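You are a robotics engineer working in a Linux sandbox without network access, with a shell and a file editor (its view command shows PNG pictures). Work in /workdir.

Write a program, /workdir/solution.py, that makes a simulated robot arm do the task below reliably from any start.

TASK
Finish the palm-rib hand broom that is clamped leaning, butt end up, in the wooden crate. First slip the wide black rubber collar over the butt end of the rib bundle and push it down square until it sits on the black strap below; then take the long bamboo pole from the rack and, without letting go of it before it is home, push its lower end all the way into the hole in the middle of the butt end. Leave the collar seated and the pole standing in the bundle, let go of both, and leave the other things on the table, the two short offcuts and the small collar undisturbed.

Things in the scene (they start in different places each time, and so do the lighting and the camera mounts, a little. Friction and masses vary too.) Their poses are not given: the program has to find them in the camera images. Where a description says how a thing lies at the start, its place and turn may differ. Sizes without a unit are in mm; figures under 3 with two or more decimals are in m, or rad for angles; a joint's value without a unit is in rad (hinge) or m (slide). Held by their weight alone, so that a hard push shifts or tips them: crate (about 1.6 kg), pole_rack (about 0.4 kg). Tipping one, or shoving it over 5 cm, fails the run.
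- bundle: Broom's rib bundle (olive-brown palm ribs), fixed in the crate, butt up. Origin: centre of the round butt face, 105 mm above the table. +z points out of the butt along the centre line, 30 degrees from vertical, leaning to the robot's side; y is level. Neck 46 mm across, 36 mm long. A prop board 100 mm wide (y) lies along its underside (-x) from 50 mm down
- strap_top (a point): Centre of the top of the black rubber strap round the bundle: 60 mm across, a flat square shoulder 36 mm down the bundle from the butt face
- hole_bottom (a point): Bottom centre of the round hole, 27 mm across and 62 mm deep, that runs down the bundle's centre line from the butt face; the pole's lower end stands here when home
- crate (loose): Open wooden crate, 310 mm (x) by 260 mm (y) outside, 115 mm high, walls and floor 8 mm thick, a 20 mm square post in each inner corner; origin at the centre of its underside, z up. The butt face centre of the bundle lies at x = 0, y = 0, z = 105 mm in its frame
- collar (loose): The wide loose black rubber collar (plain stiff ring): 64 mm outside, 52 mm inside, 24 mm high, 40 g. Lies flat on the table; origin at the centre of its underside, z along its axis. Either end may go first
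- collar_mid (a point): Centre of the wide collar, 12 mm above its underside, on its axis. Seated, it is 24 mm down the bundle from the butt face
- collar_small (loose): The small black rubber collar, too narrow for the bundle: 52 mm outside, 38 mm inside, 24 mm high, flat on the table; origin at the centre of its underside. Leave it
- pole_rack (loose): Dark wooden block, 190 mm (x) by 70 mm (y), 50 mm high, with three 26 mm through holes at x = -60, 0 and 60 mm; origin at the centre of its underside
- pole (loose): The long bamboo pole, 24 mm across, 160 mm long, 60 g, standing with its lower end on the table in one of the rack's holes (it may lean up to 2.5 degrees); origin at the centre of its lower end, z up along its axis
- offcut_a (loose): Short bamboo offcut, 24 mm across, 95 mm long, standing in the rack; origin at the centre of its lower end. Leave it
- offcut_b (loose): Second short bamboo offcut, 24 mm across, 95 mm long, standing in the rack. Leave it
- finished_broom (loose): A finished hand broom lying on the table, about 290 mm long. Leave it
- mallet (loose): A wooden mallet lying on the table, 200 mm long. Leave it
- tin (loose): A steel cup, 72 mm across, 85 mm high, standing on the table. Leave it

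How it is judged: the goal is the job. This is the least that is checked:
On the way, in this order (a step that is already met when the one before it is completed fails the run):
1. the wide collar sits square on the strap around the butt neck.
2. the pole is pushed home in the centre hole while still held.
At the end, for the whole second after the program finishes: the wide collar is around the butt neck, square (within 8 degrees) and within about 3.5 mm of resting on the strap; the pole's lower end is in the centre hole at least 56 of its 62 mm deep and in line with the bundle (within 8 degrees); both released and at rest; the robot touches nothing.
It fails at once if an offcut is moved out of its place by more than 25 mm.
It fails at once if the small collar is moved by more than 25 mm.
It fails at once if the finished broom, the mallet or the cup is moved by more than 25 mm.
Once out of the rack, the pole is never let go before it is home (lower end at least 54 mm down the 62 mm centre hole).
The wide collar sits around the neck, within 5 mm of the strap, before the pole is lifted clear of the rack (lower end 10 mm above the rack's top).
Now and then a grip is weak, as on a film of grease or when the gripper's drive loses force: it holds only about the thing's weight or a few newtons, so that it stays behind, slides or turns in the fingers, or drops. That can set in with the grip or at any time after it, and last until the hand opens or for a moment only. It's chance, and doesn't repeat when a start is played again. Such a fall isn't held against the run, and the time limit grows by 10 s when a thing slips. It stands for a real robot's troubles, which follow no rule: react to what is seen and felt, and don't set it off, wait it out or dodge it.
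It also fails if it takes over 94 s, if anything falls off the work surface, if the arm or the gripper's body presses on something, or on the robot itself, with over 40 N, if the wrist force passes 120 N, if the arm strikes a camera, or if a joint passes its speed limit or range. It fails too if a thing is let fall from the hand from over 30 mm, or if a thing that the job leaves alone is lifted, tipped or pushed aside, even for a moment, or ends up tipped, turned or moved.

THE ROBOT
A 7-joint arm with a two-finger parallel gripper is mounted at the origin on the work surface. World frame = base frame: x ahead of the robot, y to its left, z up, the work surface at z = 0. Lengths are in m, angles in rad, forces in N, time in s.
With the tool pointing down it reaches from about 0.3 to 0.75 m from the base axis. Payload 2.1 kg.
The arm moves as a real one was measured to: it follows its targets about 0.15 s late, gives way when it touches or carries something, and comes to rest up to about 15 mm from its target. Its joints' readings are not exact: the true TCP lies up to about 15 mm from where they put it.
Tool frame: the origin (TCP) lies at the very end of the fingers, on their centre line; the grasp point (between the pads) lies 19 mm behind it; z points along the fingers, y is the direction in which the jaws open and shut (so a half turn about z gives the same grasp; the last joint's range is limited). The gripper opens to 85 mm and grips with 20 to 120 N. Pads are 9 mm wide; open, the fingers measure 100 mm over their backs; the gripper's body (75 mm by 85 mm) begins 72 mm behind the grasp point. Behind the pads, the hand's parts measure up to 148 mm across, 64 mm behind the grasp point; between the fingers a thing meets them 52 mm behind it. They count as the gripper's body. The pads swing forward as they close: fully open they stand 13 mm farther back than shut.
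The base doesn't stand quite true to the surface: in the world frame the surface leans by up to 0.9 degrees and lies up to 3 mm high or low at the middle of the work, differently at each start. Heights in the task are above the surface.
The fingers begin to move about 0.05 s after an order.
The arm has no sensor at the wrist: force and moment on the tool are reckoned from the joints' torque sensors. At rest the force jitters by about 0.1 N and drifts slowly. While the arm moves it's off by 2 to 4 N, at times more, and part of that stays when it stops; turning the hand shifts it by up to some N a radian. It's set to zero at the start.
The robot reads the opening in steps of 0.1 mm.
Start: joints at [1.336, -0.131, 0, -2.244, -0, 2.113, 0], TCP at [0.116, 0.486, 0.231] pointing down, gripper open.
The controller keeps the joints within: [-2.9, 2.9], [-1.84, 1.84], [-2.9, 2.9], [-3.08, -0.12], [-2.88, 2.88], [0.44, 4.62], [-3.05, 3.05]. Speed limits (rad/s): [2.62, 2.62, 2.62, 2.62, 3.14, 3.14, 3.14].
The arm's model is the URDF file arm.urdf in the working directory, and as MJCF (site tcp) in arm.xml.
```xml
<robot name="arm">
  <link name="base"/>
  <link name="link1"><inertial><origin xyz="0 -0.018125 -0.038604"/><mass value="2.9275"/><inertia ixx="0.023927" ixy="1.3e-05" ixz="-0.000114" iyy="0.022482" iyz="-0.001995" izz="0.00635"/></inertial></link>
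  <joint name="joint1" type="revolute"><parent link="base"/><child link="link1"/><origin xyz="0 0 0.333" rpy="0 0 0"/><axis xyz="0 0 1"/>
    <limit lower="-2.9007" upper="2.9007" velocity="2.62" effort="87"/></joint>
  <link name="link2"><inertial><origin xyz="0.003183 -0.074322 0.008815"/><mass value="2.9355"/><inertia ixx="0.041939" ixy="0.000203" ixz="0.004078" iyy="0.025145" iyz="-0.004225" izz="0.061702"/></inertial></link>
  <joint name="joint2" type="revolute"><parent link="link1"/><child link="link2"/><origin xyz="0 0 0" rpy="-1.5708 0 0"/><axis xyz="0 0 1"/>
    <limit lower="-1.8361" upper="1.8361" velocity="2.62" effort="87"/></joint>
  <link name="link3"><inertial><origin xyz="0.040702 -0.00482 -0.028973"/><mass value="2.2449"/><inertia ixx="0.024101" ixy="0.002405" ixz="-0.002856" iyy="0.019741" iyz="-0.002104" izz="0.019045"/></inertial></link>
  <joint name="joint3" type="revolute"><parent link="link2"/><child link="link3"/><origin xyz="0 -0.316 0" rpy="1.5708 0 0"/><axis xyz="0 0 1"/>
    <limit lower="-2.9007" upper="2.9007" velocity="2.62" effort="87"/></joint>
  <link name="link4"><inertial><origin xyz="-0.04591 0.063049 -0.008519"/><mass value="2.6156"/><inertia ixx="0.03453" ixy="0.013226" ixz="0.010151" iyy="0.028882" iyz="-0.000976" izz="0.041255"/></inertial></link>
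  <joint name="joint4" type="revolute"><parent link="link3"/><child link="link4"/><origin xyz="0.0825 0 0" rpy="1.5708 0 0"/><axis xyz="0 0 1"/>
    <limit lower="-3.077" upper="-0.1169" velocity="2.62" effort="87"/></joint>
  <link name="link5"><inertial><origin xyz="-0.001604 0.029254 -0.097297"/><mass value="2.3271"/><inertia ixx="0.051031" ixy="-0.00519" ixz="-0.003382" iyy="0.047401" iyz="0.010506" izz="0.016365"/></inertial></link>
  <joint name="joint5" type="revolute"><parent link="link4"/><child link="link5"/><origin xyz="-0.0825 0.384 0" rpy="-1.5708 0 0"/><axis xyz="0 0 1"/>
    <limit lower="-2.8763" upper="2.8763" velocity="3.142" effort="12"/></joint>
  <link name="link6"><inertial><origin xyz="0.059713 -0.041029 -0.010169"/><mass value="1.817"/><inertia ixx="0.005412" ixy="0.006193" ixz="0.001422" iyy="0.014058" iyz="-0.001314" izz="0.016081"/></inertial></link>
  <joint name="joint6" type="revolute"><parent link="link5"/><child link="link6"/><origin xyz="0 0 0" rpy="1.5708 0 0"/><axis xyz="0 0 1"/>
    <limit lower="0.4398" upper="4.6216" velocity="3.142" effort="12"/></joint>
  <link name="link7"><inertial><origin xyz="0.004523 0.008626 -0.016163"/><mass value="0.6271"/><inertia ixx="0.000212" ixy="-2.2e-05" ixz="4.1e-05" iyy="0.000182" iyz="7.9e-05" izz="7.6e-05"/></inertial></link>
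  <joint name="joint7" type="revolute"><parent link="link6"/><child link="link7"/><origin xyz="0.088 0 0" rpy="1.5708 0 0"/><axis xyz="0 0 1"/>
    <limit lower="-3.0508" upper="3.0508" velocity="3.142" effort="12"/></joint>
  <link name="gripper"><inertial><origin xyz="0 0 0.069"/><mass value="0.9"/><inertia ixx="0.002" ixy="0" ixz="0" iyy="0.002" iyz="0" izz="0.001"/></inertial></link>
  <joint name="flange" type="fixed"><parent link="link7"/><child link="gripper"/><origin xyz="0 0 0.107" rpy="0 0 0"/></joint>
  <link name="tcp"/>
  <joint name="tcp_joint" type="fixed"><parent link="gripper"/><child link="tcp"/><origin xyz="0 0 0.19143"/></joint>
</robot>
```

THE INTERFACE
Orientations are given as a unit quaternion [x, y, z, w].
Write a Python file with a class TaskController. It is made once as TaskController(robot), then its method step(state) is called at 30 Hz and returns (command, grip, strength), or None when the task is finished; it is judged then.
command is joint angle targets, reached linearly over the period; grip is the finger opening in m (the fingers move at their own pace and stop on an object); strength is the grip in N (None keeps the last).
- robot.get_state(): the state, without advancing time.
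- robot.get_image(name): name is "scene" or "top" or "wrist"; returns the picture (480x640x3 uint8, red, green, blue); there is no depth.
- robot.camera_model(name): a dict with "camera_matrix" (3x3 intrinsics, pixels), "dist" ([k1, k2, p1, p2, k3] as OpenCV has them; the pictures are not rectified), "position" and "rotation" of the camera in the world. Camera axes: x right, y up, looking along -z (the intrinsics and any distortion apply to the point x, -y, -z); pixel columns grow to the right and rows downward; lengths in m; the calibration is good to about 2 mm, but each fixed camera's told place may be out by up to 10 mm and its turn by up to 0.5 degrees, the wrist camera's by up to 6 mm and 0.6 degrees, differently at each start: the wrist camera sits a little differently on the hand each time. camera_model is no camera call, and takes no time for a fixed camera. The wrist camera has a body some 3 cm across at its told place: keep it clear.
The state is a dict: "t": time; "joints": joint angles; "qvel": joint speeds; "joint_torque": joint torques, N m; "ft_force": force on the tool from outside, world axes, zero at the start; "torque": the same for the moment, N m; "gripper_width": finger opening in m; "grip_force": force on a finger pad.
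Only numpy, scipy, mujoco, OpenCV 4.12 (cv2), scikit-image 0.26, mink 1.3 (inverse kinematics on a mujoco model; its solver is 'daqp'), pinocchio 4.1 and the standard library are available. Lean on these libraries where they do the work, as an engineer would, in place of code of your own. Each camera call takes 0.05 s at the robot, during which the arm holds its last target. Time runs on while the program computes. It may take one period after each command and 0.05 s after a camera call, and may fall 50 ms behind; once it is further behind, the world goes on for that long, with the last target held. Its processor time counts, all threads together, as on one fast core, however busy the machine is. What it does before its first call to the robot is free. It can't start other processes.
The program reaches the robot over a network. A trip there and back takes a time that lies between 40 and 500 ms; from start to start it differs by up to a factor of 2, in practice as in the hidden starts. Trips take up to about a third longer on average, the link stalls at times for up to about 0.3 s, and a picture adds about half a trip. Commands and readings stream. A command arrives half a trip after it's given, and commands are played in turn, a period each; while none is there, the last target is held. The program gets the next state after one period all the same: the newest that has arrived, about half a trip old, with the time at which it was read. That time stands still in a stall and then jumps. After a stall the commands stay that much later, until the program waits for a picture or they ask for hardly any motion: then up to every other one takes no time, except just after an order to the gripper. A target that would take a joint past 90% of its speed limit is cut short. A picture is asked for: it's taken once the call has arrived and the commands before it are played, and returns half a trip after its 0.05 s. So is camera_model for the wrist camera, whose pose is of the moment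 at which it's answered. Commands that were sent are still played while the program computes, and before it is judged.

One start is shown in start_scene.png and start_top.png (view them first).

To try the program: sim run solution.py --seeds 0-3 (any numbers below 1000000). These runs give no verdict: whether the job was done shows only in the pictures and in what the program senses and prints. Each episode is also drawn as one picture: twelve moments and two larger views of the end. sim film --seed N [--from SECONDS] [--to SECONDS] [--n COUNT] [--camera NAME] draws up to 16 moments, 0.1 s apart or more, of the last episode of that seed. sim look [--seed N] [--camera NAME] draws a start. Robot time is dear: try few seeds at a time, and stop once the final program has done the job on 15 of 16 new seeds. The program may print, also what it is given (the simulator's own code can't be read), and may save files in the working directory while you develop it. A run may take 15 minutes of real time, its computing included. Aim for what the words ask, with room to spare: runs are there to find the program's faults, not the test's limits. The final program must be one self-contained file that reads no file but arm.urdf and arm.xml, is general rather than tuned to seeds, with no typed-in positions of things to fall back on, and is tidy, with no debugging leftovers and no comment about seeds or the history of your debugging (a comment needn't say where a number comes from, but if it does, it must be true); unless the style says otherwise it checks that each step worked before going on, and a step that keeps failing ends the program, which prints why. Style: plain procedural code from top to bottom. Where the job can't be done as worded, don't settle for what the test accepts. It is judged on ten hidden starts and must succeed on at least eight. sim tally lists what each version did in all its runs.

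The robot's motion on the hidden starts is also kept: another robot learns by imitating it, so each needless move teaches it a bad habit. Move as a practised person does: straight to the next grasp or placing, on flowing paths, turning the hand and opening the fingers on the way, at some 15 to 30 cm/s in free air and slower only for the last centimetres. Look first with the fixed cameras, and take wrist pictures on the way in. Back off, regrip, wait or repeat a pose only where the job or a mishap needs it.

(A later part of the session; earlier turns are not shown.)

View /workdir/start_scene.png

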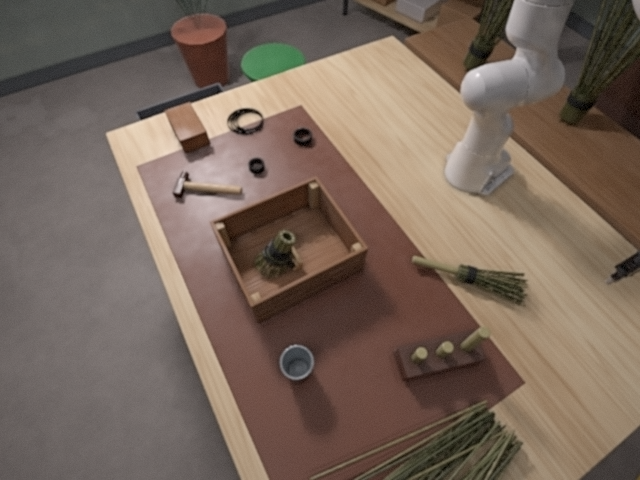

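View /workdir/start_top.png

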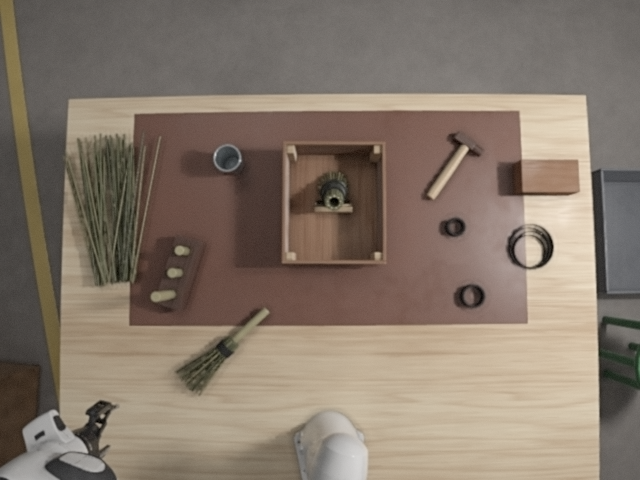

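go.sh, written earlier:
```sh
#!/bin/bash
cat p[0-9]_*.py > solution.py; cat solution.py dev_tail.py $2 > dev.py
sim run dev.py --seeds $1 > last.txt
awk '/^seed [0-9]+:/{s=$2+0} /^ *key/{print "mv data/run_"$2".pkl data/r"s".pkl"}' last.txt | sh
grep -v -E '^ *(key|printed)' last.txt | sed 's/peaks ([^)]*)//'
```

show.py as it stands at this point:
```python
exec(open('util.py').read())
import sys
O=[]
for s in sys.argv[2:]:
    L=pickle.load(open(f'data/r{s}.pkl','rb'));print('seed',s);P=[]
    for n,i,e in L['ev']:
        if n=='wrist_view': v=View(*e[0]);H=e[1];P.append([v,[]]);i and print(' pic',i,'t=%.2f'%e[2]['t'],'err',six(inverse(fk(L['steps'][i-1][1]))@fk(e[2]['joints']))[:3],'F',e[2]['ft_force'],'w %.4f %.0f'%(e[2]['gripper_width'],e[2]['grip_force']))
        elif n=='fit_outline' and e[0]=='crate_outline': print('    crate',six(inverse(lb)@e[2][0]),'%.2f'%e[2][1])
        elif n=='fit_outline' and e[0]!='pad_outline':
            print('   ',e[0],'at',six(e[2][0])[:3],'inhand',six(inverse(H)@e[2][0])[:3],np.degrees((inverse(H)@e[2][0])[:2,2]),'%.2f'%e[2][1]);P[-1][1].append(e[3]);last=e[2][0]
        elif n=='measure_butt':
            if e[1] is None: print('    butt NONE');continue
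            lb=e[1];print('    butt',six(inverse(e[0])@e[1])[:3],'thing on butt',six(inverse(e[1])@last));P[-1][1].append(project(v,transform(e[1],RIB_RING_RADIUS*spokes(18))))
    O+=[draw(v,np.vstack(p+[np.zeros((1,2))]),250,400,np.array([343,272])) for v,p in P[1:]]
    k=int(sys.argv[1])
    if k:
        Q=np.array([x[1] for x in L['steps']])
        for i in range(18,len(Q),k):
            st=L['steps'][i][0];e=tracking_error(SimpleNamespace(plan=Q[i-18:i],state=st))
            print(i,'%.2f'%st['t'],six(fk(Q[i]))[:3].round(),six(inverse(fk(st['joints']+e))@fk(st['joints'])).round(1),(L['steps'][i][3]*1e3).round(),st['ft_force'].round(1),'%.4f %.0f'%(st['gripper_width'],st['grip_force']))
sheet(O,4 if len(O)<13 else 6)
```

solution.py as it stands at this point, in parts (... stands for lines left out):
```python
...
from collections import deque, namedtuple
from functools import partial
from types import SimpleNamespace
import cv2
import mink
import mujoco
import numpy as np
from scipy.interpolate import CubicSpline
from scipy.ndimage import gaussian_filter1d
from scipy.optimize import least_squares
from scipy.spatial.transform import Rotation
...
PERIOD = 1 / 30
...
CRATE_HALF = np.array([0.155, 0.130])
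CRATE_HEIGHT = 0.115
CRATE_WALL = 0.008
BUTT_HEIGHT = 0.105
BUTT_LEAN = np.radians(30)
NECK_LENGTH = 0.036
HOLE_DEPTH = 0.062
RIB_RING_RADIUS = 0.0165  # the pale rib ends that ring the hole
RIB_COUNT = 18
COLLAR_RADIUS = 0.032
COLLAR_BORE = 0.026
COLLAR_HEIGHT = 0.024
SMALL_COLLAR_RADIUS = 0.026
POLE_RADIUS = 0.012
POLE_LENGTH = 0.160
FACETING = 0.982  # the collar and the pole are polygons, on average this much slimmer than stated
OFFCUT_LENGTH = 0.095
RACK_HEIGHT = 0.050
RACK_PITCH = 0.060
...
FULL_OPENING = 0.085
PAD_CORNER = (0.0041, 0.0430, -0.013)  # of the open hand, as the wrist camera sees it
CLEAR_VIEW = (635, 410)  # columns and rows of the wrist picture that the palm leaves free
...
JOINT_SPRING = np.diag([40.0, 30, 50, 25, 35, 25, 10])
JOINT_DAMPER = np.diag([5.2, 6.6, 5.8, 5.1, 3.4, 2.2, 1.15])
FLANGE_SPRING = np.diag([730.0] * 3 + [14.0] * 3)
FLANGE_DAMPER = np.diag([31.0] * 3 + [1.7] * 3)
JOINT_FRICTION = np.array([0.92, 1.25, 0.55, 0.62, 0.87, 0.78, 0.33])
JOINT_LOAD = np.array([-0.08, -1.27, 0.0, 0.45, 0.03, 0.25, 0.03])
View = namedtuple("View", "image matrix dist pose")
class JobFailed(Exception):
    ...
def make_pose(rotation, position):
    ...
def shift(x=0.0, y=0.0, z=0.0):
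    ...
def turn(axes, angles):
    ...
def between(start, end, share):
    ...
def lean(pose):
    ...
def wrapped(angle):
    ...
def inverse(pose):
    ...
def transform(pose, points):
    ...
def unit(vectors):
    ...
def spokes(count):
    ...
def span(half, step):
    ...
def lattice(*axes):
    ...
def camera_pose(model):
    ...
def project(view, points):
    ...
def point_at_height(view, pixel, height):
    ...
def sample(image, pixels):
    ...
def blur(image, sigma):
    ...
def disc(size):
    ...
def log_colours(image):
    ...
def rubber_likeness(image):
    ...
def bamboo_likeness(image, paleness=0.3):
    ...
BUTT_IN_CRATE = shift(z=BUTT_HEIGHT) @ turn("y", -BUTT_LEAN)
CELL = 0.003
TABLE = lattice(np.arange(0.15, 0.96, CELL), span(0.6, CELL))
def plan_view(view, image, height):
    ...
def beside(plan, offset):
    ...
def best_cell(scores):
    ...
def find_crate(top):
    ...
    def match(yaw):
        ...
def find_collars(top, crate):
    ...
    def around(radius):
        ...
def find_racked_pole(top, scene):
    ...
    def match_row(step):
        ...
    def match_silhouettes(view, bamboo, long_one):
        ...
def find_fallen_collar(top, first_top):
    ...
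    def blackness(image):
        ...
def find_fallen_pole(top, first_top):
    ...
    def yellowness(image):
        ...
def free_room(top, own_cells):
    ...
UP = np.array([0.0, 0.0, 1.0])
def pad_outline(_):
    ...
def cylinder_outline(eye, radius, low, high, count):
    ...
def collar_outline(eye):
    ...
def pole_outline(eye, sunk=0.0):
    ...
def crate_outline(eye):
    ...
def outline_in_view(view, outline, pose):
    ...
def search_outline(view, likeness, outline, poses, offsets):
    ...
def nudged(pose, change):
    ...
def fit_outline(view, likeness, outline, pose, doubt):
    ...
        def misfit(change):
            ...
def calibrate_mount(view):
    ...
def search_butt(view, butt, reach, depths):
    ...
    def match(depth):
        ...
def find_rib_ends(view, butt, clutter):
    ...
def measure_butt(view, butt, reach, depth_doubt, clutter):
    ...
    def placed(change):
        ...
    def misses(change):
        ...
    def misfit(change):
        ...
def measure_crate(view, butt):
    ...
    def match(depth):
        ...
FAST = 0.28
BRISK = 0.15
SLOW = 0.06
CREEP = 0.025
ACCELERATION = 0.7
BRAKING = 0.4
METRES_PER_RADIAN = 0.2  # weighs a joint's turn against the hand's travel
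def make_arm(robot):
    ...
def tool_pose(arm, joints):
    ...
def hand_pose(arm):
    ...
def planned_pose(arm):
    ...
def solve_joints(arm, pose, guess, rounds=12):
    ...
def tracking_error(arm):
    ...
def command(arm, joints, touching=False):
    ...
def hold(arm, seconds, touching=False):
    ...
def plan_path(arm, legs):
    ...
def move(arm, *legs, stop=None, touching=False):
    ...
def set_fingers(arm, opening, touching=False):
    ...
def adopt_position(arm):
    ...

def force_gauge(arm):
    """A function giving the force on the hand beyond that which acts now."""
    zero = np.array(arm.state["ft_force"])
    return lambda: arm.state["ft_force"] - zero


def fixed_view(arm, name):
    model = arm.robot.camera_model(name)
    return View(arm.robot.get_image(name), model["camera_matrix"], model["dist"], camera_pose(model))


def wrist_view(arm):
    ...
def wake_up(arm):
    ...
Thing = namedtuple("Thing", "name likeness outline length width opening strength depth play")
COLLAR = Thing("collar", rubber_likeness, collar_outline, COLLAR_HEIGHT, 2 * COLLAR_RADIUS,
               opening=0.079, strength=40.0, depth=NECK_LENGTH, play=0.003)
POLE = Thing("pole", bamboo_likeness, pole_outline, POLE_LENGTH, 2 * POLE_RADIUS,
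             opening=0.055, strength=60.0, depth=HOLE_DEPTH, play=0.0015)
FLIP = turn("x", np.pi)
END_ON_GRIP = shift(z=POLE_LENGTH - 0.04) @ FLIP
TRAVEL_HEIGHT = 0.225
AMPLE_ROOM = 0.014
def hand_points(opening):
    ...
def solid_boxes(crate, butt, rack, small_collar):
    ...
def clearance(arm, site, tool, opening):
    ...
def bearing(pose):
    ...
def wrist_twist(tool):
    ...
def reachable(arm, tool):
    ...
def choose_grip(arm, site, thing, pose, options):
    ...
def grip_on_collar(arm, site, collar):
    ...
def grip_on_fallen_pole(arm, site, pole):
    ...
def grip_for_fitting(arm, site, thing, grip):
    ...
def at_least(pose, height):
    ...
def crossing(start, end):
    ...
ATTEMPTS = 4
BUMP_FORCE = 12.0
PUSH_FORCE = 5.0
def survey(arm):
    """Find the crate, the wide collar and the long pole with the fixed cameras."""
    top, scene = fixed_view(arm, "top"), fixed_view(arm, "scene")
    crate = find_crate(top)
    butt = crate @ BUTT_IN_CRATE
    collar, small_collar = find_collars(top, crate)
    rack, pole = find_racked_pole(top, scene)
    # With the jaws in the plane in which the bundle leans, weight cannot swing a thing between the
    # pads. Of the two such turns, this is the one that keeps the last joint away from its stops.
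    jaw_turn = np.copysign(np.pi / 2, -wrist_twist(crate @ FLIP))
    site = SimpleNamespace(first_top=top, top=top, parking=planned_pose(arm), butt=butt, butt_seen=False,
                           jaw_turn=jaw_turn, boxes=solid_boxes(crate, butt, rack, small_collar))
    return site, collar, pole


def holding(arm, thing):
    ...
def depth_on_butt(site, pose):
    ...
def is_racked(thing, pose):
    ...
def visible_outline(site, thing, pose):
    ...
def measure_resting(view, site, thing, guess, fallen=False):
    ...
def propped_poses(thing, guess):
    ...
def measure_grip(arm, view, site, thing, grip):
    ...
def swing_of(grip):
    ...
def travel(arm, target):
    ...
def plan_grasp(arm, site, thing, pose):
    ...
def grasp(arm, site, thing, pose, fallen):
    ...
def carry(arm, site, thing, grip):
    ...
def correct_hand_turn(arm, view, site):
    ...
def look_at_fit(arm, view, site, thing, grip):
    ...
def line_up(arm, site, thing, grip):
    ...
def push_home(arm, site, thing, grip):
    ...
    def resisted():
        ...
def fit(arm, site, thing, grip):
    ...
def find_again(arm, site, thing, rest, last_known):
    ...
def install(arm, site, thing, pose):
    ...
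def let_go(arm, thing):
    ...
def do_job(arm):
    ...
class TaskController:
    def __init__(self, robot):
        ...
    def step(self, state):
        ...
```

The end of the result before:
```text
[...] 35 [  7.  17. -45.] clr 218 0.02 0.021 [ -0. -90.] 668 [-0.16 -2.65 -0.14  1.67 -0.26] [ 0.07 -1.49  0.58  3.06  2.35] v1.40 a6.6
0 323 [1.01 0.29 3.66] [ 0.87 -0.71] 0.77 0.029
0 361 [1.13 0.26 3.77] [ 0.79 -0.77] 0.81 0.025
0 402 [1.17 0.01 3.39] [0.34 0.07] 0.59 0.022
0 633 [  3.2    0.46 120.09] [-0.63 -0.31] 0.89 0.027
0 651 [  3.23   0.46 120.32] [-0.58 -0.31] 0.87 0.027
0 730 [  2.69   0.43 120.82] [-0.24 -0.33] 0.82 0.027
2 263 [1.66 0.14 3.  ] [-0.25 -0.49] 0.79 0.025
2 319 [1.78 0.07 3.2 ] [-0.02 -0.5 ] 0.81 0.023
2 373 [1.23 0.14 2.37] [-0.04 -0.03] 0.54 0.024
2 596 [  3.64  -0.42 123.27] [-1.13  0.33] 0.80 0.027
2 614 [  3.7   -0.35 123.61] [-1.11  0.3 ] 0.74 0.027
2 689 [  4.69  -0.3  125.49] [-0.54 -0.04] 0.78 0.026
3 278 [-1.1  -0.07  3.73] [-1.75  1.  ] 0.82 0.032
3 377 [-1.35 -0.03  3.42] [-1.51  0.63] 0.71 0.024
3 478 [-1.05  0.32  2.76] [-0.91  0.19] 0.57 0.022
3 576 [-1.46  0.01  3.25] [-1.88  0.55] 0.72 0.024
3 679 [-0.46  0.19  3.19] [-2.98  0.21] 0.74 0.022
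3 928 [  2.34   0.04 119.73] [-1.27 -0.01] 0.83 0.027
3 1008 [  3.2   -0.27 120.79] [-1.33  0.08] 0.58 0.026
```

```bash
cd /workdir; ./go.sh 1,3,6,7; python3 show.py 0 1 3 6 7
```

View /workdir/m.png

```text
seed 1: ran (32.72 s, 0.62 s of it while the program computed)
  : {'wrist_N': 11.46, 'joint_speed': 0.48}
    The collar is not in the hand; going for it again.
    Done: the collar is seated and the pole stands in the bundle.
seed 3: ran (29.03 s, 0.69 s of it while the program computed)
  : {'wrist_N': 12.8, 'joint_speed': 0.48}
    Done: the collar is seated and the pole stands in the bundle.
seed 6: ran (28.23 s, 0.64 s of it while the program computed)
  : {'wrist_N': 11.08, 'joint_speed': 0.35}
    Done: the collar is seated and the pole stands in the bundle.
seed 7: ran (45.21 s, 1.15 s of it while the program computed)
  : {'wrist_N': 10.63, 'joint_speed': 0.5}
    The pole stopped 126 mm short; backing off to line up again.
    The pole stopped 127 mm short; backing off to line up again.
    The pole stopped 126 mm short; backing off to line up again.
    Stopped: the pole could not be lined up with the butt.
seed 1 drawn, picture: /workdir/pics/film_25_1.png
seed 3 drawn, picture: /workdir/pics/film_25_3.png
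seed 6 drawn, picture: /workdir/pics/film_25_6.png
seed 7 drawn, picture: /workdir/pics/film_25_7.png
4 run
seed 1
 pic 125 t=5.51 err [-0.67  0.35 -0.81] F [-3.87  6.04  1.89] w 0.0850 0
    collar_outline at [ 351.98 -244.17    4.25] inhand [26.52 -7.82 47.7 ] [-17.68  -0.04] 0.77
 pic 274 t=10.70 err [-1.05  0.96 -1.75] F [-3.72  4.88  1.32] w 0.0790 0
    collar_outline at [ 353.21 -240.28    1.47] inhand [ 2.72 -2.74 63.86] [-17.72   0.02] 0.77
 pic 389 t=14.78 err [-1.44 -0.03 -0.34] F [-4.15  0.9  -1.18] w 0.0619 43
    collar_outline at [525.06 -64.27 132.57] inhand [ 2.12  0.27 -0.24] [-18.57  -0.47] 0.89
    butt [ 13.84 -22.67  -1.01] thing on butt [-21.11  22.84  37.05  -0.19  -0.83  -0.09]
    crate [-0.21  0.06  0.39 -1.27 -0.49 -0.48] 0.79
 pic 452 t=17.23 err [-1.59  0.37 -5.97] F [-12.37   0.11   7.8 ] w 0.0619 44
    collar_outline at [583.89 -75.84  78.9 ] inhand [ 2.14  0.29 -0.45] [-18.97  -0.49] 0.77
    butt [-0.35  0.   -0.05] thing on butt [  0.81  -0.3  -36.55  -0.11  -0.47  -0.01]
 pic 552 t=20.85 err [ 0.23  0.26 -0.43] F [-4.55  3.36  1.43] w 0.0790 0
    pole_outline at [529.96 250.35   5.23] inhand [ 19.77 -19.34 165.22] [2.36 1.86] 0.79
 pic 694 t=25.81 err [-0.59  0.68  0.31] F [-5.17  5.58 -1.95] w 0.0221 59
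    pole_outline at [556.35 -84.47 123.82] inhand [  5.11   0.53 119.86] [-2.2  -0.28] 0.63
    butt [ 2.86 -1.25  1.99] thing on butt [-4.41 -2.52 14.69 -2.14  0.37  0.03]
    crate [-0.26  0.23 -0.39 -0.79 -1.32  0.25] 0.73
 pic 715 t=26.80 err [ 0.11 -0.14  0.33] F [-5.65  4.2  -1.56] w 0.0221 59
    pole_outline at [558.81 -79.37 120.7 ] inhand [  4.81   0.67 119.17] [-2.25 -0.35] 0.72
    butt [-0.42  0.2   1.89] thing on butt [ 0.46  0.01  8.49 -0.03  0.04  0.04]
 pic 789 t=29.57 err [ 0.86  0.07 -4.79] F [-11.65   4.81   5.6 ] w 0.0221 60
    pole_outline at [595.07 -75.87  59.4 ] inhand [  6.96   0.18 118.86] [-3.07 -0.15] 0.62
    butt [-0.3  -0.04 -0.86] thing on butt [  1.54  -3.12 -61.89  -0.85  -0.63  -0.11]
 pic 836 t=31.38 err [ 0.16 -0.03  0.31] F [-5.82  4.92 -2.05] w 0.0550 0
    pole_outline at [592.35 -74.98  63.31] inhand [  5.3    0.48 193.95] [-3.1   1.76] 0.70
seed 3
 pic 144 t=6.40 err [-1.24  1.18 -1.53] F [-1.   -1.38 -0.3 ] w 0.0850 0
    collar_outline at [ 532.2  -389.8    -1.42] inhand [20.2  -1.43 56.64] [-17.73   0.11] 0.76
 pic 279 t=11.25 err [-0.62  1.8  -0.1 ] F [-0.41 -1.85 -1.53] w 0.0609 43
    collar_outline at [496.66   6.16 131.46] inhand [ 3.2  -0.18  1.2 ] [-18.9   -0.09] 0.88
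    butt [ 9.42  2.54 -1.28] thing on butt [-15.62  -4.61  35.41   0.01  -1.2   -0.26]
    crate [-0.42 -0.02  0.59 -0.85 -2.19 -0.72] 0.82
 pic 338 t=13.58 err [-1.86  0.2  -6.66] F [-6.65 -1.69  6.07] w 0.0609 44
    collar_outline at [544.53  12.9   76.26] inhand [2.8  0.03 0.81] [-18.54  -0.17] 0.83
    butt [1.5  1.25 0.52] thing on butt [ -1.57  -1.58 -36.36  -0.17   0.34   0.  ]
 pic 435 t=17.32 err [ 0.33  0.48 -0.19] F [-0.58 -1.37 -0.17] w 0.0790 0
    pole_outline at [542.34 291.25   7.15] inhand [ -5.1  -12.61 163.06] [1.57 2.76] 0.65
 pic 569 t=22.09 err [-0.84  1.09  0.83] F [-1.25 -1.66 -1.75] w 0.0220 59
    pole_outline at [518.62  16.78 120.25] inhand [ -1.84   0.3  121.81] [ 0.75 -0.14] 0.75
    butt [2.33 4.54 1.32] thing on butt [-4.22 -1.33 13.29  0.95  0.41  0.05]
    crate [-0.06  0.4   1.43  1.95 -2.42 -0.02] 0.78
 pic 590 t=23.18 err [-0.42 -0.12 -0.52] F [ 0.07 -1.65 -2.  ] w 0.0220 59
    pole_outline at [519.06  13.71 116.96] inhand [ -1.84   0.35 121.99] [ 0.81 -0.16] 0.77
    butt [-0.04  1.2   1.78] thing on butt [ 0.17 -1.02  8.57 -0.05 -0.01 -0.02]
 pic 655 t=25.73 err [-0.87 -1.82 -7.14] F [-9.88 -0.84  7.13] w 0.0220 60
    pole_outline at [556.74  13.89  57.11] inhand [  1.18  -0.29 121.87] [-0.33  0.1 ] 0.53
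    butt [1.6  2.42 0.23] thing on butt [  1.26  -4.58 -62.33  -1.19  -0.56   0.19]
 pic 703 t=27.64 err [ 0.21 -0.15 -0.45] F [-1.87 -2.51 -2.89] w 0.0550 0
    pole_outline at [532.55  27.71 106.38] inhand [-12.98  -4.53 147.61] [-7.92  3.47] 0.70
seed 6
 pic 143 t=6.08 err [-1.73 -0.32 -0.7 ] F [ 0.24 -3.8  -0.63] w 0.0850 0
    collar_outline at [ 490.68 -386.51    5.78] inhand [16.27  8.99 49.63] [-17.77  -0.03] 0.66
 pic 280 t=10.96 err [-0.85  2.93 -2.44] F [-0.7  -3.42  1.24] w 0.0607 43
    collar_outline at [655.98  40.77 134.01] inhand [3.88 0.66 0.75] [-17.93  -0.95] 0.85
    butt [14.25 -0.21 -0.02] thing on butt [-18.6   -5.16  36.03  -1.05  -0.26  -0.19]
    crate [-0.95 -0.22  2.38 -0.41 -0.96 -0.36] 0.61
 pic 339 t=13.32 err [-2.6  -0.19 -8.16] F [-5.94 -3.94  9.1 ] w 0.0607 44
    collar_outline at [707.16  43.76  82.15] inhand [4.16 0.69 0.57] [-18.99  -1.15] 0.77
    butt [-0.63  0.85  0.88] thing on butt [  0.9   -0.75 -34.92  -0.16  -1.18   0.12]
 pic 425 t=16.56 err [0.17 0.8  0.05] F [-0.92  0.59  0.55] w 0.0790 0
    pole_outline at [468.11 263.3   14.52] inhand [ -6.96  14.45 155.47] [ 1.78 -0.72] 0.86
 pic 556 t=21.24 err [-0.13 -1.38 -0.48] F [-0.76 -0.4  -0.15] w 0.0214 59
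    pole_outline at [681.87  51.64 121.29] inhand [  6.61   1.18 124.85] [-0.74 -0.49] 0.57
    butt [2.03 0.37 1.21] thing on butt [-3.78  5.42 10.6   0.68 -0.12 -0.01]
    crate [-1.39 -1.34  0.28  0.84 -0.9  -0.88] 0.60
 pic 572 t=22.07 err [-0.35  0.19  0.11] F [-1.04  1.59 -0.89] w 0.0214 59
    pole_outline at [689.92  45.98 110.4 ] inhand [  9.4    1.18 137.64] [ 1.45 -0.63] 0.67
    butt [-0.4   0.08 -0.04] thing on butt [ 0.51  2.05 -2.91 -2.25 -0.15 -0.07]
 pic 656 t=25.12 err [ 4.29 -0.25 -4.75] F [-4.18  2.06  5.47] w 0.0214 60
    pole_outline at [722.88  53.15  54.48] inhand [ 15.64   2.18 141.65] [ 0.16 -1.11] 0.58
    butt [-0.02  1.14  2.3 ] thing on butt [  0.76   9.79 -69.9    1.52  -0.49   0.07]
 pic 701 t=26.89 err [-0.06  1.64  1.24] F [-0.21  0.74  0.96] w 0.0550 0
    pole_outline at [723.67  38.75  54.36] inhand [  1.25   1.15 220.87] [ 5.15 -3.59] 0.73
seed 7
 pic 135 t=5.72 err [-1.15  1.09 -1.58] F [-2.78 -1.98 -0.31] w 0.0850 0
    collar_outline at [ 589.7  -264.52    2.05] inhand [22.91 -3.41 52.07] [-17.72   0.1 ] 0.81
 pic 245 t=9.57 err [-1.34  0.97  0.02] F [-2.23 -2.03  0.17] w 0.0606 43
    collar_outline at [571.65 -67.89 130.57] inhand [3.97 0.2  1.92] [-18.72  -0.01] 0.76
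    butt [11.55  0.63  1.04] thing on butt [-18.11  -1.85  32.27   0.19  -0.95  -0.16]
    crate [-0.81 -0.36  2.03 -0.07 -1.83 -1.07] 0.70
 pic 298 t=11.86 err [-1.13  0.04 -4.53] F [-6.26 -3.17  5.9 ] w 0.0606 44
    collar_outline at [620.38 -70.96  80.71] inhand [4.06 0.4  1.84] [-19.48  -0.12] 0.69
    butt [0.36 1.13 2.39] thing on butt [  0.01  -1.38 -37.04  -0.24  -0.88  -0.06]
 pic 395 t=15.32 err [ 0.01  0.22 -0.18] F [-2.61 -2.43  0.91] w 0.0790 0
    pole_outline at [482.37 244.93  12.01] inhand [-12.48 -13.48 158.19] [3.75 1.74] 0.73
 pic 527 t=19.90 err [-0.51  1.21 -0.01] F [-5.25 -0.79 -1.26] w 0.0220 59
    pole_outline at [592.33 -69.65 125.76] inhand [  3.7    0.03 121.25] [-1.45  0.05] 0.78
    butt [1.63 4.16 0.51] thing on butt [-3.37 -7.16 15.49 -1.37  0.15  0.08]
    crate [-0.24  0.31  1.59  1.82 -1.26  0.04] 0.77
 pic 552 t=21.02 err [-0.15 -0.02 -0.03] F [-4.35 -1.59 -0.66] w 0.0220 59
    pole_outline at [595.65 -67.23 121.15] inhand [  3.72   0.07 121.23] [-1.44  0.04] 0.79
    butt [-0.01  0.11  1.45] thing on butt [-0.02 -0.17  8.6  -0.08  0.02 -0.01]
 pic 617 t=23.52 err [-0.97 -0.75 -6.24] F [-10.62  -0.82   4.69] w 0.0220 59
    pole_outline at [629.7  -46.24  62.32] inhand [-19.26   3.23 119.95] [ 7.23 -1.07] 0.50
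    butt [0.58 1.87 1.77] thing on butt [ -2.59  22.4  -59.95   8.95   0.86   0.01]
 pic 639 t=24.43 err [ 0.22 -0.06  0.78] F [-3.33 -0.96 -2.35] w 0.0220 59
    pole_outline at [625.47 -63.56  70.81] inhand [ -1.78   1.16 122.09] [ 0.83 -0.37] 0.51
    butt [-0.03 -0.16  0.09] thing on butt [ -0.4    4.9  -51.49   2.5    0.14   0.  ]
    crate [-0.3  -0.46 -2.29 -0.07 -0.13  0.09] 0.71
 pic 676 t=25.97 err [ 1.35  0.26 -0.86] F [-3.66 -1.62 -2.  ] w 0.0220 59
    pole_outline at [593.48 -72.01 126.43] inhand [  3.68   0.16 120.92] [-1.52  0.02] 0.80
    butt [-0.77 -0.51 -0.94] thing on butt [ 1.56 -6.43 13.08 -2.43 -0.45 -0.02]
 pic 699 t=26.98 err [-0.18 -0.36  0.27] F [-2.73 -2.51 -2.27] w 0.0220 59
    pole_outline at [594.88 -65.76 122.88] inhand [  3.75   0.29 121.01] [-1.51 -0.03] 0.79
    butt [ 0.07 -0.96  0.25] thing on butt [ 0.35  0.9   9.38 -0.07 -0.03 -0.01]
 pic 764 t=29.43 err [-0.74 -0.85 -5.07] F [-7.72 -1.03  4.25] w 0.0220 59
    pole_outline at [633.28 -55.1   61.64] inhand [-10.63  -0.6  122.58] [4.4  0.27] 0.46
    butt [0.74 1.76 1.21] thing on butt [  1.11  13.75 -63.4    6.15  -0.42  -0.04]
 pic 786 t=30.33 err [ 0.34 -0.08  0.81] F [-4.72 -0.84 -1.27] w 0.0220 59
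    pole_outline at [627.21 -63.75  70.13] inhand [ -1.67  -0.54 123.56] [1.15 0.24] 0.50
    butt [ 0.02 -0.33 -0.53] thing on butt [  0.89   4.84 -52.95   2.89  -0.27   0.01]
    crate [-0.33 -0.45 -2.23 -0.04  0.01  0.  ] 0.70
 pic 824 t=31.91 err [ 1.04  0.55 -0.68] F [-3.89 -1.61 -1.37] w 0.0220 59
    pole_outline at [591.45 -71.24 126.42] inhand [  3.63   0.05 121.17] [-1.42  0.04] 0.78
    butt [-0.81 -0.53 -1.29] thing on butt [-0.29 -5.87 14.47 -2.63  0.17 -0.01]
 pic 848 t=32.90 err [-0.09  0.13  0.21] F [-3.98 -1.65 -0.98] w 0.0220 59
    pole_outline at [594.48 -65.8  122.29] inhand [  3.72   0.09 121.28] [-1.43  0.03] 0.78
    butt [ 0.1  -1.06 -0.13] thing on butt [-0.33  0.91  9.81 -0.08  0.04 -0.01]
 pic 911 t=35.24 err [-0.89 -1.   -4.86] F [-9.21 -2.82  3.37] w 0.0220 59
    pole_outline at [633.73 -55.48  61.36] inhand [-10.34  -0.7  122.99] [4.39 0.32] 0.53
    butt [0.89 1.75 0.93] thing on butt [  1.18  13.52 -62.87   6.02  -0.48  -0.03]
 pic 933 t=36.15 err [ 0.04 -0.43  0.82] F [-3.57 -1.93 -2.44] w 0.0220 59
    pole_outline at [627.03 -61.32  71.07] inhand [ -3.88   0.14 122.56] [1.75 0.01] 0.52
    butt [-0.06 -0.16 -0.1 ] thing on butt [  0.86   7.18 -51.33   3.36  -0.18   0.05]
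    crate [-0.46 -0.24 -1.86  0.04 -0.07  0.03] 0.69
 pic 971 t=37.70 err [ 1.85  0.19 -0.79] F [-3.36 -1.23 -2.87] w 0.0220 59
    pole_outline at [592.1  -74.28 126.92] inhand [  3.46   0.08 119.9 ] [-1.69  0.08] 0.78
    butt [-0.98 -0.09 -0.26] thing on butt [ 0.94 -9.21 13.99 -3.55 -0.13 -0.03]
 pic 997 t=38.78 err [-0.1  -0.12  0.03] F [-3.39 -2.16 -1.2 ] w 0.0220 59
    pole_outline at [595.44 -52.71 120.31] inhand [ -9.13   1.65 122.51] [ 3.77 -0.58] 0.52
    butt [ 0.12 -1.16  0.85] thing on butt [-1.57 13.74  6.88  5.38  0.66  0.02]
 pic 1029 t=40.02 err [-0.06 -0.24  0.47] F [-4.25 -1.76 -0.39] w 0.0220 59
    pole_outline at [592.53 -78.39 127.61] inhand [  3.41   0.04 119.56] [-1.77  0.06] 0.74
    butt [-0.32  1.47 -0.36] thing on butt [  2.22 -13.58  13.66  -5.45  -0.68  -0.06]
 pic 1062 t=41.32 err [-0.28  0.11 -0.27] F [-3.99 -2.96 -1.49] w 0.0220 59
    pole_outline at [594.58 -52.41 121.4 ] inhand [ -8.83   1.53 121.57] [ 3.42 -0.49] 0.53
    butt NONE
 pic 1095 t=42.60 err [ 0.48  0.56 -0.04] F [-4.22 -2.64 -1.84] w 0.0220 59
    pole_outline at [571.12 -60.82 148.17] inhand [  3.14   0.28 119.29] [-1.73 -0.03] 0.72
    butt [ 0.11 -0.85 -1.02] thing on butt [-7.65  2.51 44.05 -5.11 -0.38 -0.11]
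```

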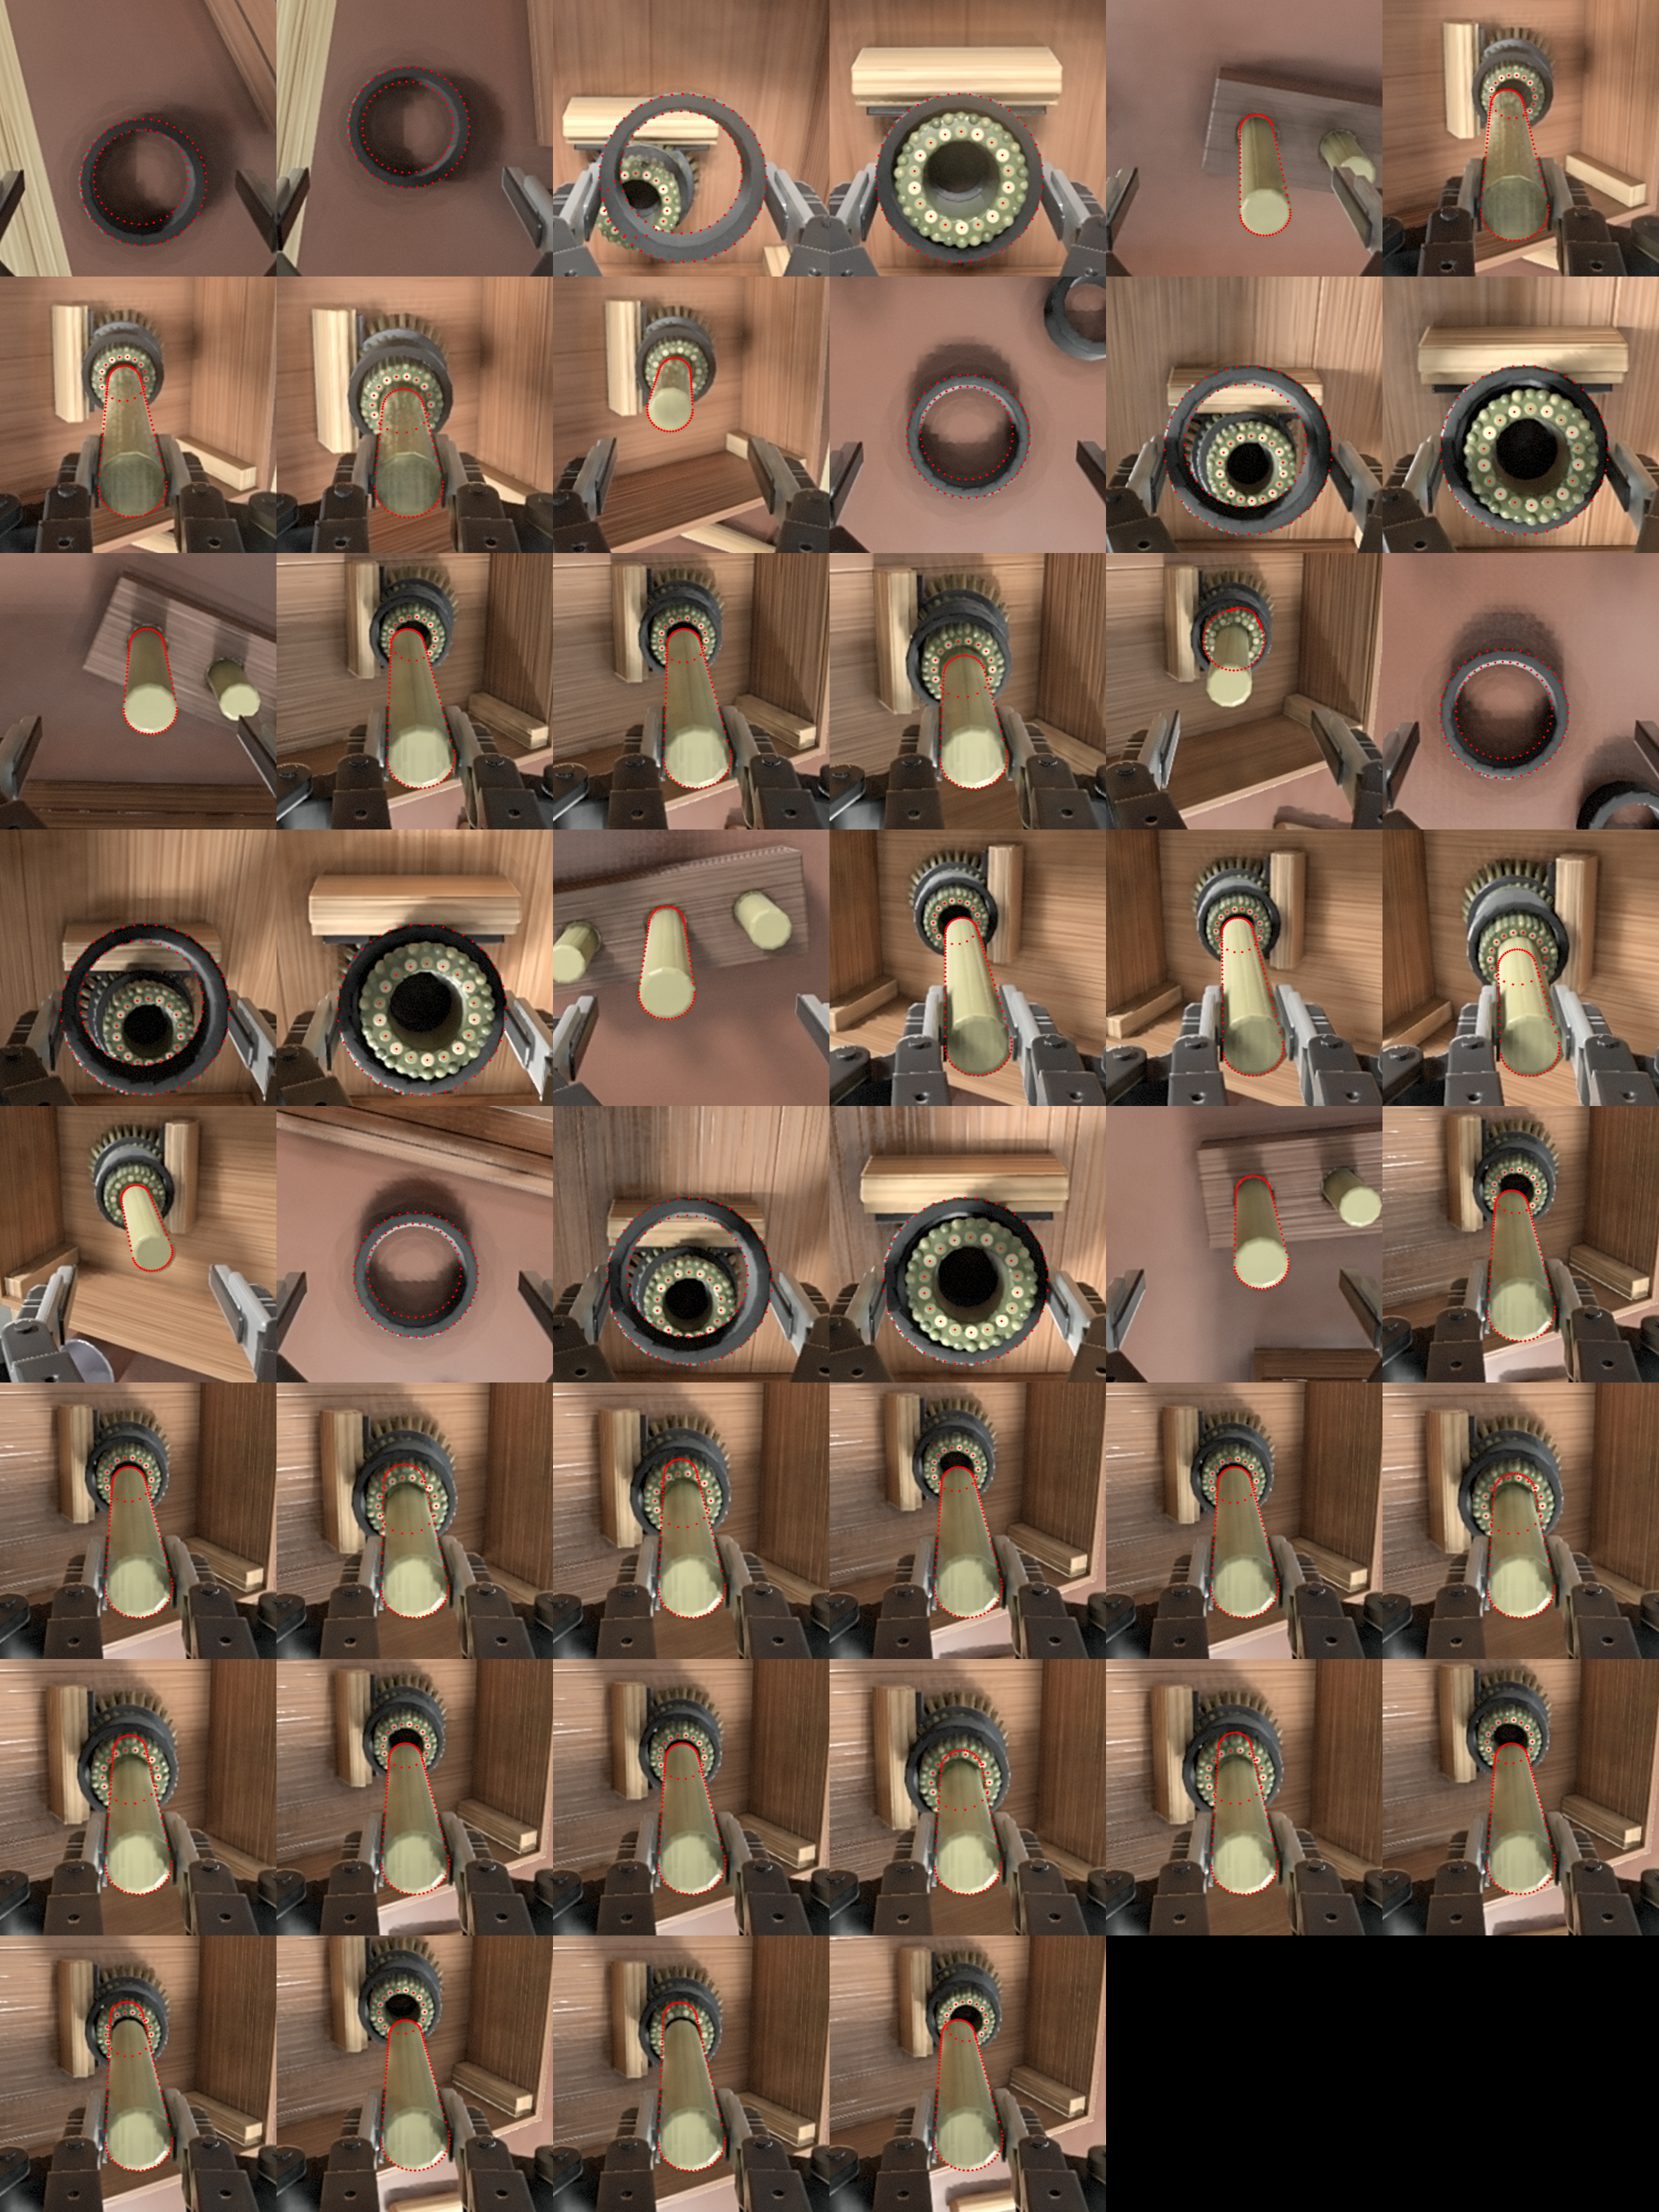

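```bash
cd /workdir; python3 show.py 4 1 | awk '$1>120 && $1<230' | cut -c1-75,110-; python3 show.py 6 6 | awk '$1>445 && $1<680 {print $1,$2,$(NF-4),$(NF-3),$(NF-2),$(NF-1),$NF}' | paste - - -
cat > t14.py <<'E'
exec(open('util.py').read())
import sys
S=[]
for s in sys.argv[1:]:
    ev=pickle.load(open(f'data/r{s}.pkl','rb'))['ev'];top,sc=[View(*e[0]) for n,i,e in ev if n=='fixed_view'][:2]
    cr=find_crate(top);ref={'crate_outline':cr@BUTT_IN_CRATE,'collar_outline':find_collars(top,cr)[0],'pole_outline':find_racked_pole(top,sc)[1]};ref['pole']=ref['pole_outline'];o=[]
    for n,i,e in ev:
        if n=='wrist_view':H=e[1];q=e[2]['joints']
        if n=='fit_outline' and e[0] in ref and np.linalg.norm((e[2][0]-ref[e[0]])[:3,3])<.045 and len(o)<4: o.append((q,inverse(H)@e[2][0],ref[e[0]],e[0][1]=='r'))
    S.append(o)
def res(x):
    r=[x[:7]/.03]
    for o,p in zip(S,x[7:].reshape(-1,13)):
        r+=[p[:7]/.006,p[7:]/[.008,.008,.003,.006,.006,.006]]
        for q,X,R,full in o:
            W=shift(.55)@nudged(np.eye(4),p[7:])@shift(-.55)@R
            d=six(inverse(W)@fk(q+x[:7]+p[:7])@X);r+=[d[:3]/2,d[3:]/.4*full]
    return np.hstack(r)
r=least_squares(res,np.zeros(7+13*len(S)),x_scale=.005,loss='soft_l1')
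print(r.x[:7]*1e3,np.sqrt(np.diag(np.linalg.inv(r.jac.T@r.jac)))[:7]*1e3,r.x[7:].reshape(-1,13)[:,:7]*1e3,sep='\n')
E
python3 t14.py 0 1 2 3 6 7
```

View /workdir/m.png

```text
122 5.18 [ 347. -232.   57.] [-0.2 -0.   0.3  0.1  0.1  0.1] [-1. -1. -1. -.0850 0
126 5.53 [ 347. -233.   57.] [-0.4  0.4  0.3  0.   0.   0.1] [-1. -1. -0. -.0850 0
130 5.65 [ 348. -236.   55.] [-0.4  0.4  0.3  0.   0.   0.1] [-2. -1.  0.  .0850 0
134 5.81 [ 349. -246.   46.] [-0.1  0.4  0.2  0.   0.   0.1] [-2. -0.  0.  .0790 0
138 5.93 [ 351. -248.   32.] [ 0.6  0.1 -0.6  0.   0.   0.1] [-2. -0.  0.  .0790 0
142 6.06 [ 352. -245.   20.] [ 1.1 -0.1 -0.8  0.1  0.1  0.1] [-2. -0.  1.  .0790 0
146 6.21 [ 353. -242.   10.] [ 0.3 -0.3  0.2 -0.  -0.1  0. ] [-2. -0.  1.  .0790 0
150 6.33 [ 353. -240.    5.] [-0.3 -0.8  0.2 -0.  -0.1 -0. ] [-2. -1.  0.  .0790 0
154 6.47 [ 353. -240.    4.] [-0.2 -0.6 -0.1  0.  -0.   0. ] [-1. -1. -0. -.0790 0
158 6.61 [ 353. -240.    4.] [-0.5 -0.2 -0.2  0.  -0.   0. ] [-1. -1. -0. -.0790 0
162 6.73 [ 353. -240.    4.] [-0.6 -0.  -0.1  0.  -0.   0. ] [-1. -1. -1. -.0743 0
166 6.88 [ 353. -240.    4.] [-0.3 -0.8 -1.1  0.2  0.1 -0. ] [-1. -0. -1. -.0623 44
170 7.01 [ 353. -240.    7.] [-0.2 -0.8 -1.8  0.2  0.1 -0. ] [-1.  1. -1.  .0623 42
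174 7.14 [ 353. -240.   19.] [-0.  -0.5 -0.8  0.1  0.1 -0. ] [-1.  2. -1.  .0623 2
178 7.25 [ 353. -240.   44.] [-0.  -0.4 -0.5  0.1  0.1 -0.1] [-1.  2. -1.  .0624 1
182 7.41 [ 354. -240.   79.] [ 0.  -0.2  0.3 -0.1  0.  -0.1] [-1.  2. -1.  .0624 0
186 7.54 [ 353. -239.  109.] [ 0.2 -0.3  0.3 -0.2 -0.  -0.1] [-1.  2. -1.  .0423 0
190 7.67 [ 354. -238.  100.] [-0.   0.4  0.4 -0.1 -0.  -0.1] [-2.  2. -1.  .0103 0
194 7.81 [ 353. -236.   84.] [-1.9  0.7 -4.1 -0.   0.  -0.1] [-2.  2. -1.  .0000 0
198 7.94 [ 353. -236.   84.] [-1.6  1.6  0.8 -0.  -0.1 -0.1] [-2.  2. -1.  .0059 0
202 8.07 [ 353. -236.   84.] [ 0.2  2.6  5.  -0.2  0.  -0. ] [-2.  2. -1.  .0259 0
206 8.20 [ 353. -236.   84.] [ 2.   2.9  8.4 -0.5  0.   0.1] [-2.  2. -1.  .0447 0
210 8.34 [ 353. -236.   84.] [ 2.8  0.1  6.2 -0.2  0.2 -0. ] [-2.  2. -1.  .0660 0
214 8.47 [ 353. -236.   84.] [ 2.9 -0.3  5.9 -0.1  0.2 -0. ] [-1.  1. -1.  .0790 0
218 8.60 [ 353. -238.   88.] [ 2.9 -0.3  5.9 -0.1  0.2 -0. ] [-1. -1. -2.  .0790 0
222 8.73 [ 352. -242.  103.] [ 2.7 -0.4  5.4 -0.1  0.2 -0.1] [-0. -2. -3. -.0790 0
226 8.88 [ 350. -251.  130.] [ 0.2 -0.1  0.6 -0.1  0.  -0.1] [ 0. -3. -3. -.0790 0
450 17.40 [-0.9 0.7 1.2] 0.0550 0	456 17.60 [-1.9 0.8 -0.9] 0.0550 0	462 17.80 -0. -0. ] 0.0379 0
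468 18.00 [-1.9 0.5 0.8] 0.0214 59	474 18.19 [-1.9 0.6 0.1] 0.0214 59	480 18.40 [-1.1 0.9 -0.9] 0.0214 59
486 18.60 [-2. 0.4 -2.5] 0.0214 59	492 18.80 [-2.3 -1.1 -0.6] 0.0214 59	498 19.00 [-1.4 0.2 -1.7] 0.0214 60
504 19.20 [-0. 0.2 -1.1] 0.0214 60	510 19.39 [-1.2 1.3 -0.4] 0.0214 60	516 19.59 [-0.8 0.4 0.2] 0.0214 60
522 19.79 [-1.1 1. 0.2] 0.0214 59	528 19.99 [-2.2 1.1 0.3] 0.0214 59	534 20.15 [-0.9 1.3 0.6] 0.0214 59
540 20.40 [-2.2 1.2 0.6] 0.0214 59	546 20.60 -1.2 0. ] 0.0214 59	552 20.79 [-0.9 1.6 0.1] 0.0214 59
558 21.41 [-0.8 -0.7 0.2] 0.0214 59	564 21.60 [-0.2 -0.1 0.2] 0.0214 59	570 21.78 [-0.9 -0.4 -0.5] 0.0214 59
576 22.26 [-0.9 1.5 -0.4] 0.0214 59	582 22.46 [-1.4 1.6 -0.7] 0.0214 59	588 22.65 [-1.2 1.5 -1.8] 0.0214 59
594 22.86 [-1.5 2. -0.7] 0.0214 59	600 23.04 [-1.1 0.6 0.6] 0.0214 59	606 23.26 [-1.5 -0.4 1.3] 0.0214 59
612 23.46 0.2 1. ] 0.0214 59	618 23.64 0. -0.2 1.3] 0.0214 59	624 23.85 0.2 0.5 -0.2] 0.0214 59
630 24.06 [-0.5 0.2 1.5] 0.0214 60	636 24.26 [-0.6 0.5 0.8] 0.0214 60	642 24.46 0.8 1. ] 0.0214 60
648 24.65 [-1.6 1.2 2.1] 0.0214 60	654 24.85 [-4.1 1.4 4.7] 0.0214 60	660 25.27 [-4.4 2.1 5.6] 0.0214 60
666 25.47 [-0. 0.1 1.6] 0.0385 0	672 25.67 [0.5 1.3 0.6] 0.0550 0	678 25.86 0.9 -0. ] 0.0550 0
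[-14.37   2.66  11.45  -7.4   31.44 -16.07 -43.46]
[7.21 5.05 6.96 6.28 5.62 5.59 7.7 ]
[[-1.61  1.36 -1.21  0.3   0.4  -0.22 -0.48]
 [ 2.95 -2.78  2.79  0.64  0.99  0.09  1.23]
 [-0.23 -2.41  1.94  0.03  4.45 -0.65  0.63]
 [-0.72  0.65  0.09 -0.54 -0.85 -0.78 -2.06]
 [-1.17  1.67 -1.06  1.76  0.5   2.63 -1.26]
 [ 0.47  1.3  -1.9  -2.63 -4.79 -1.47  0.85]]
```

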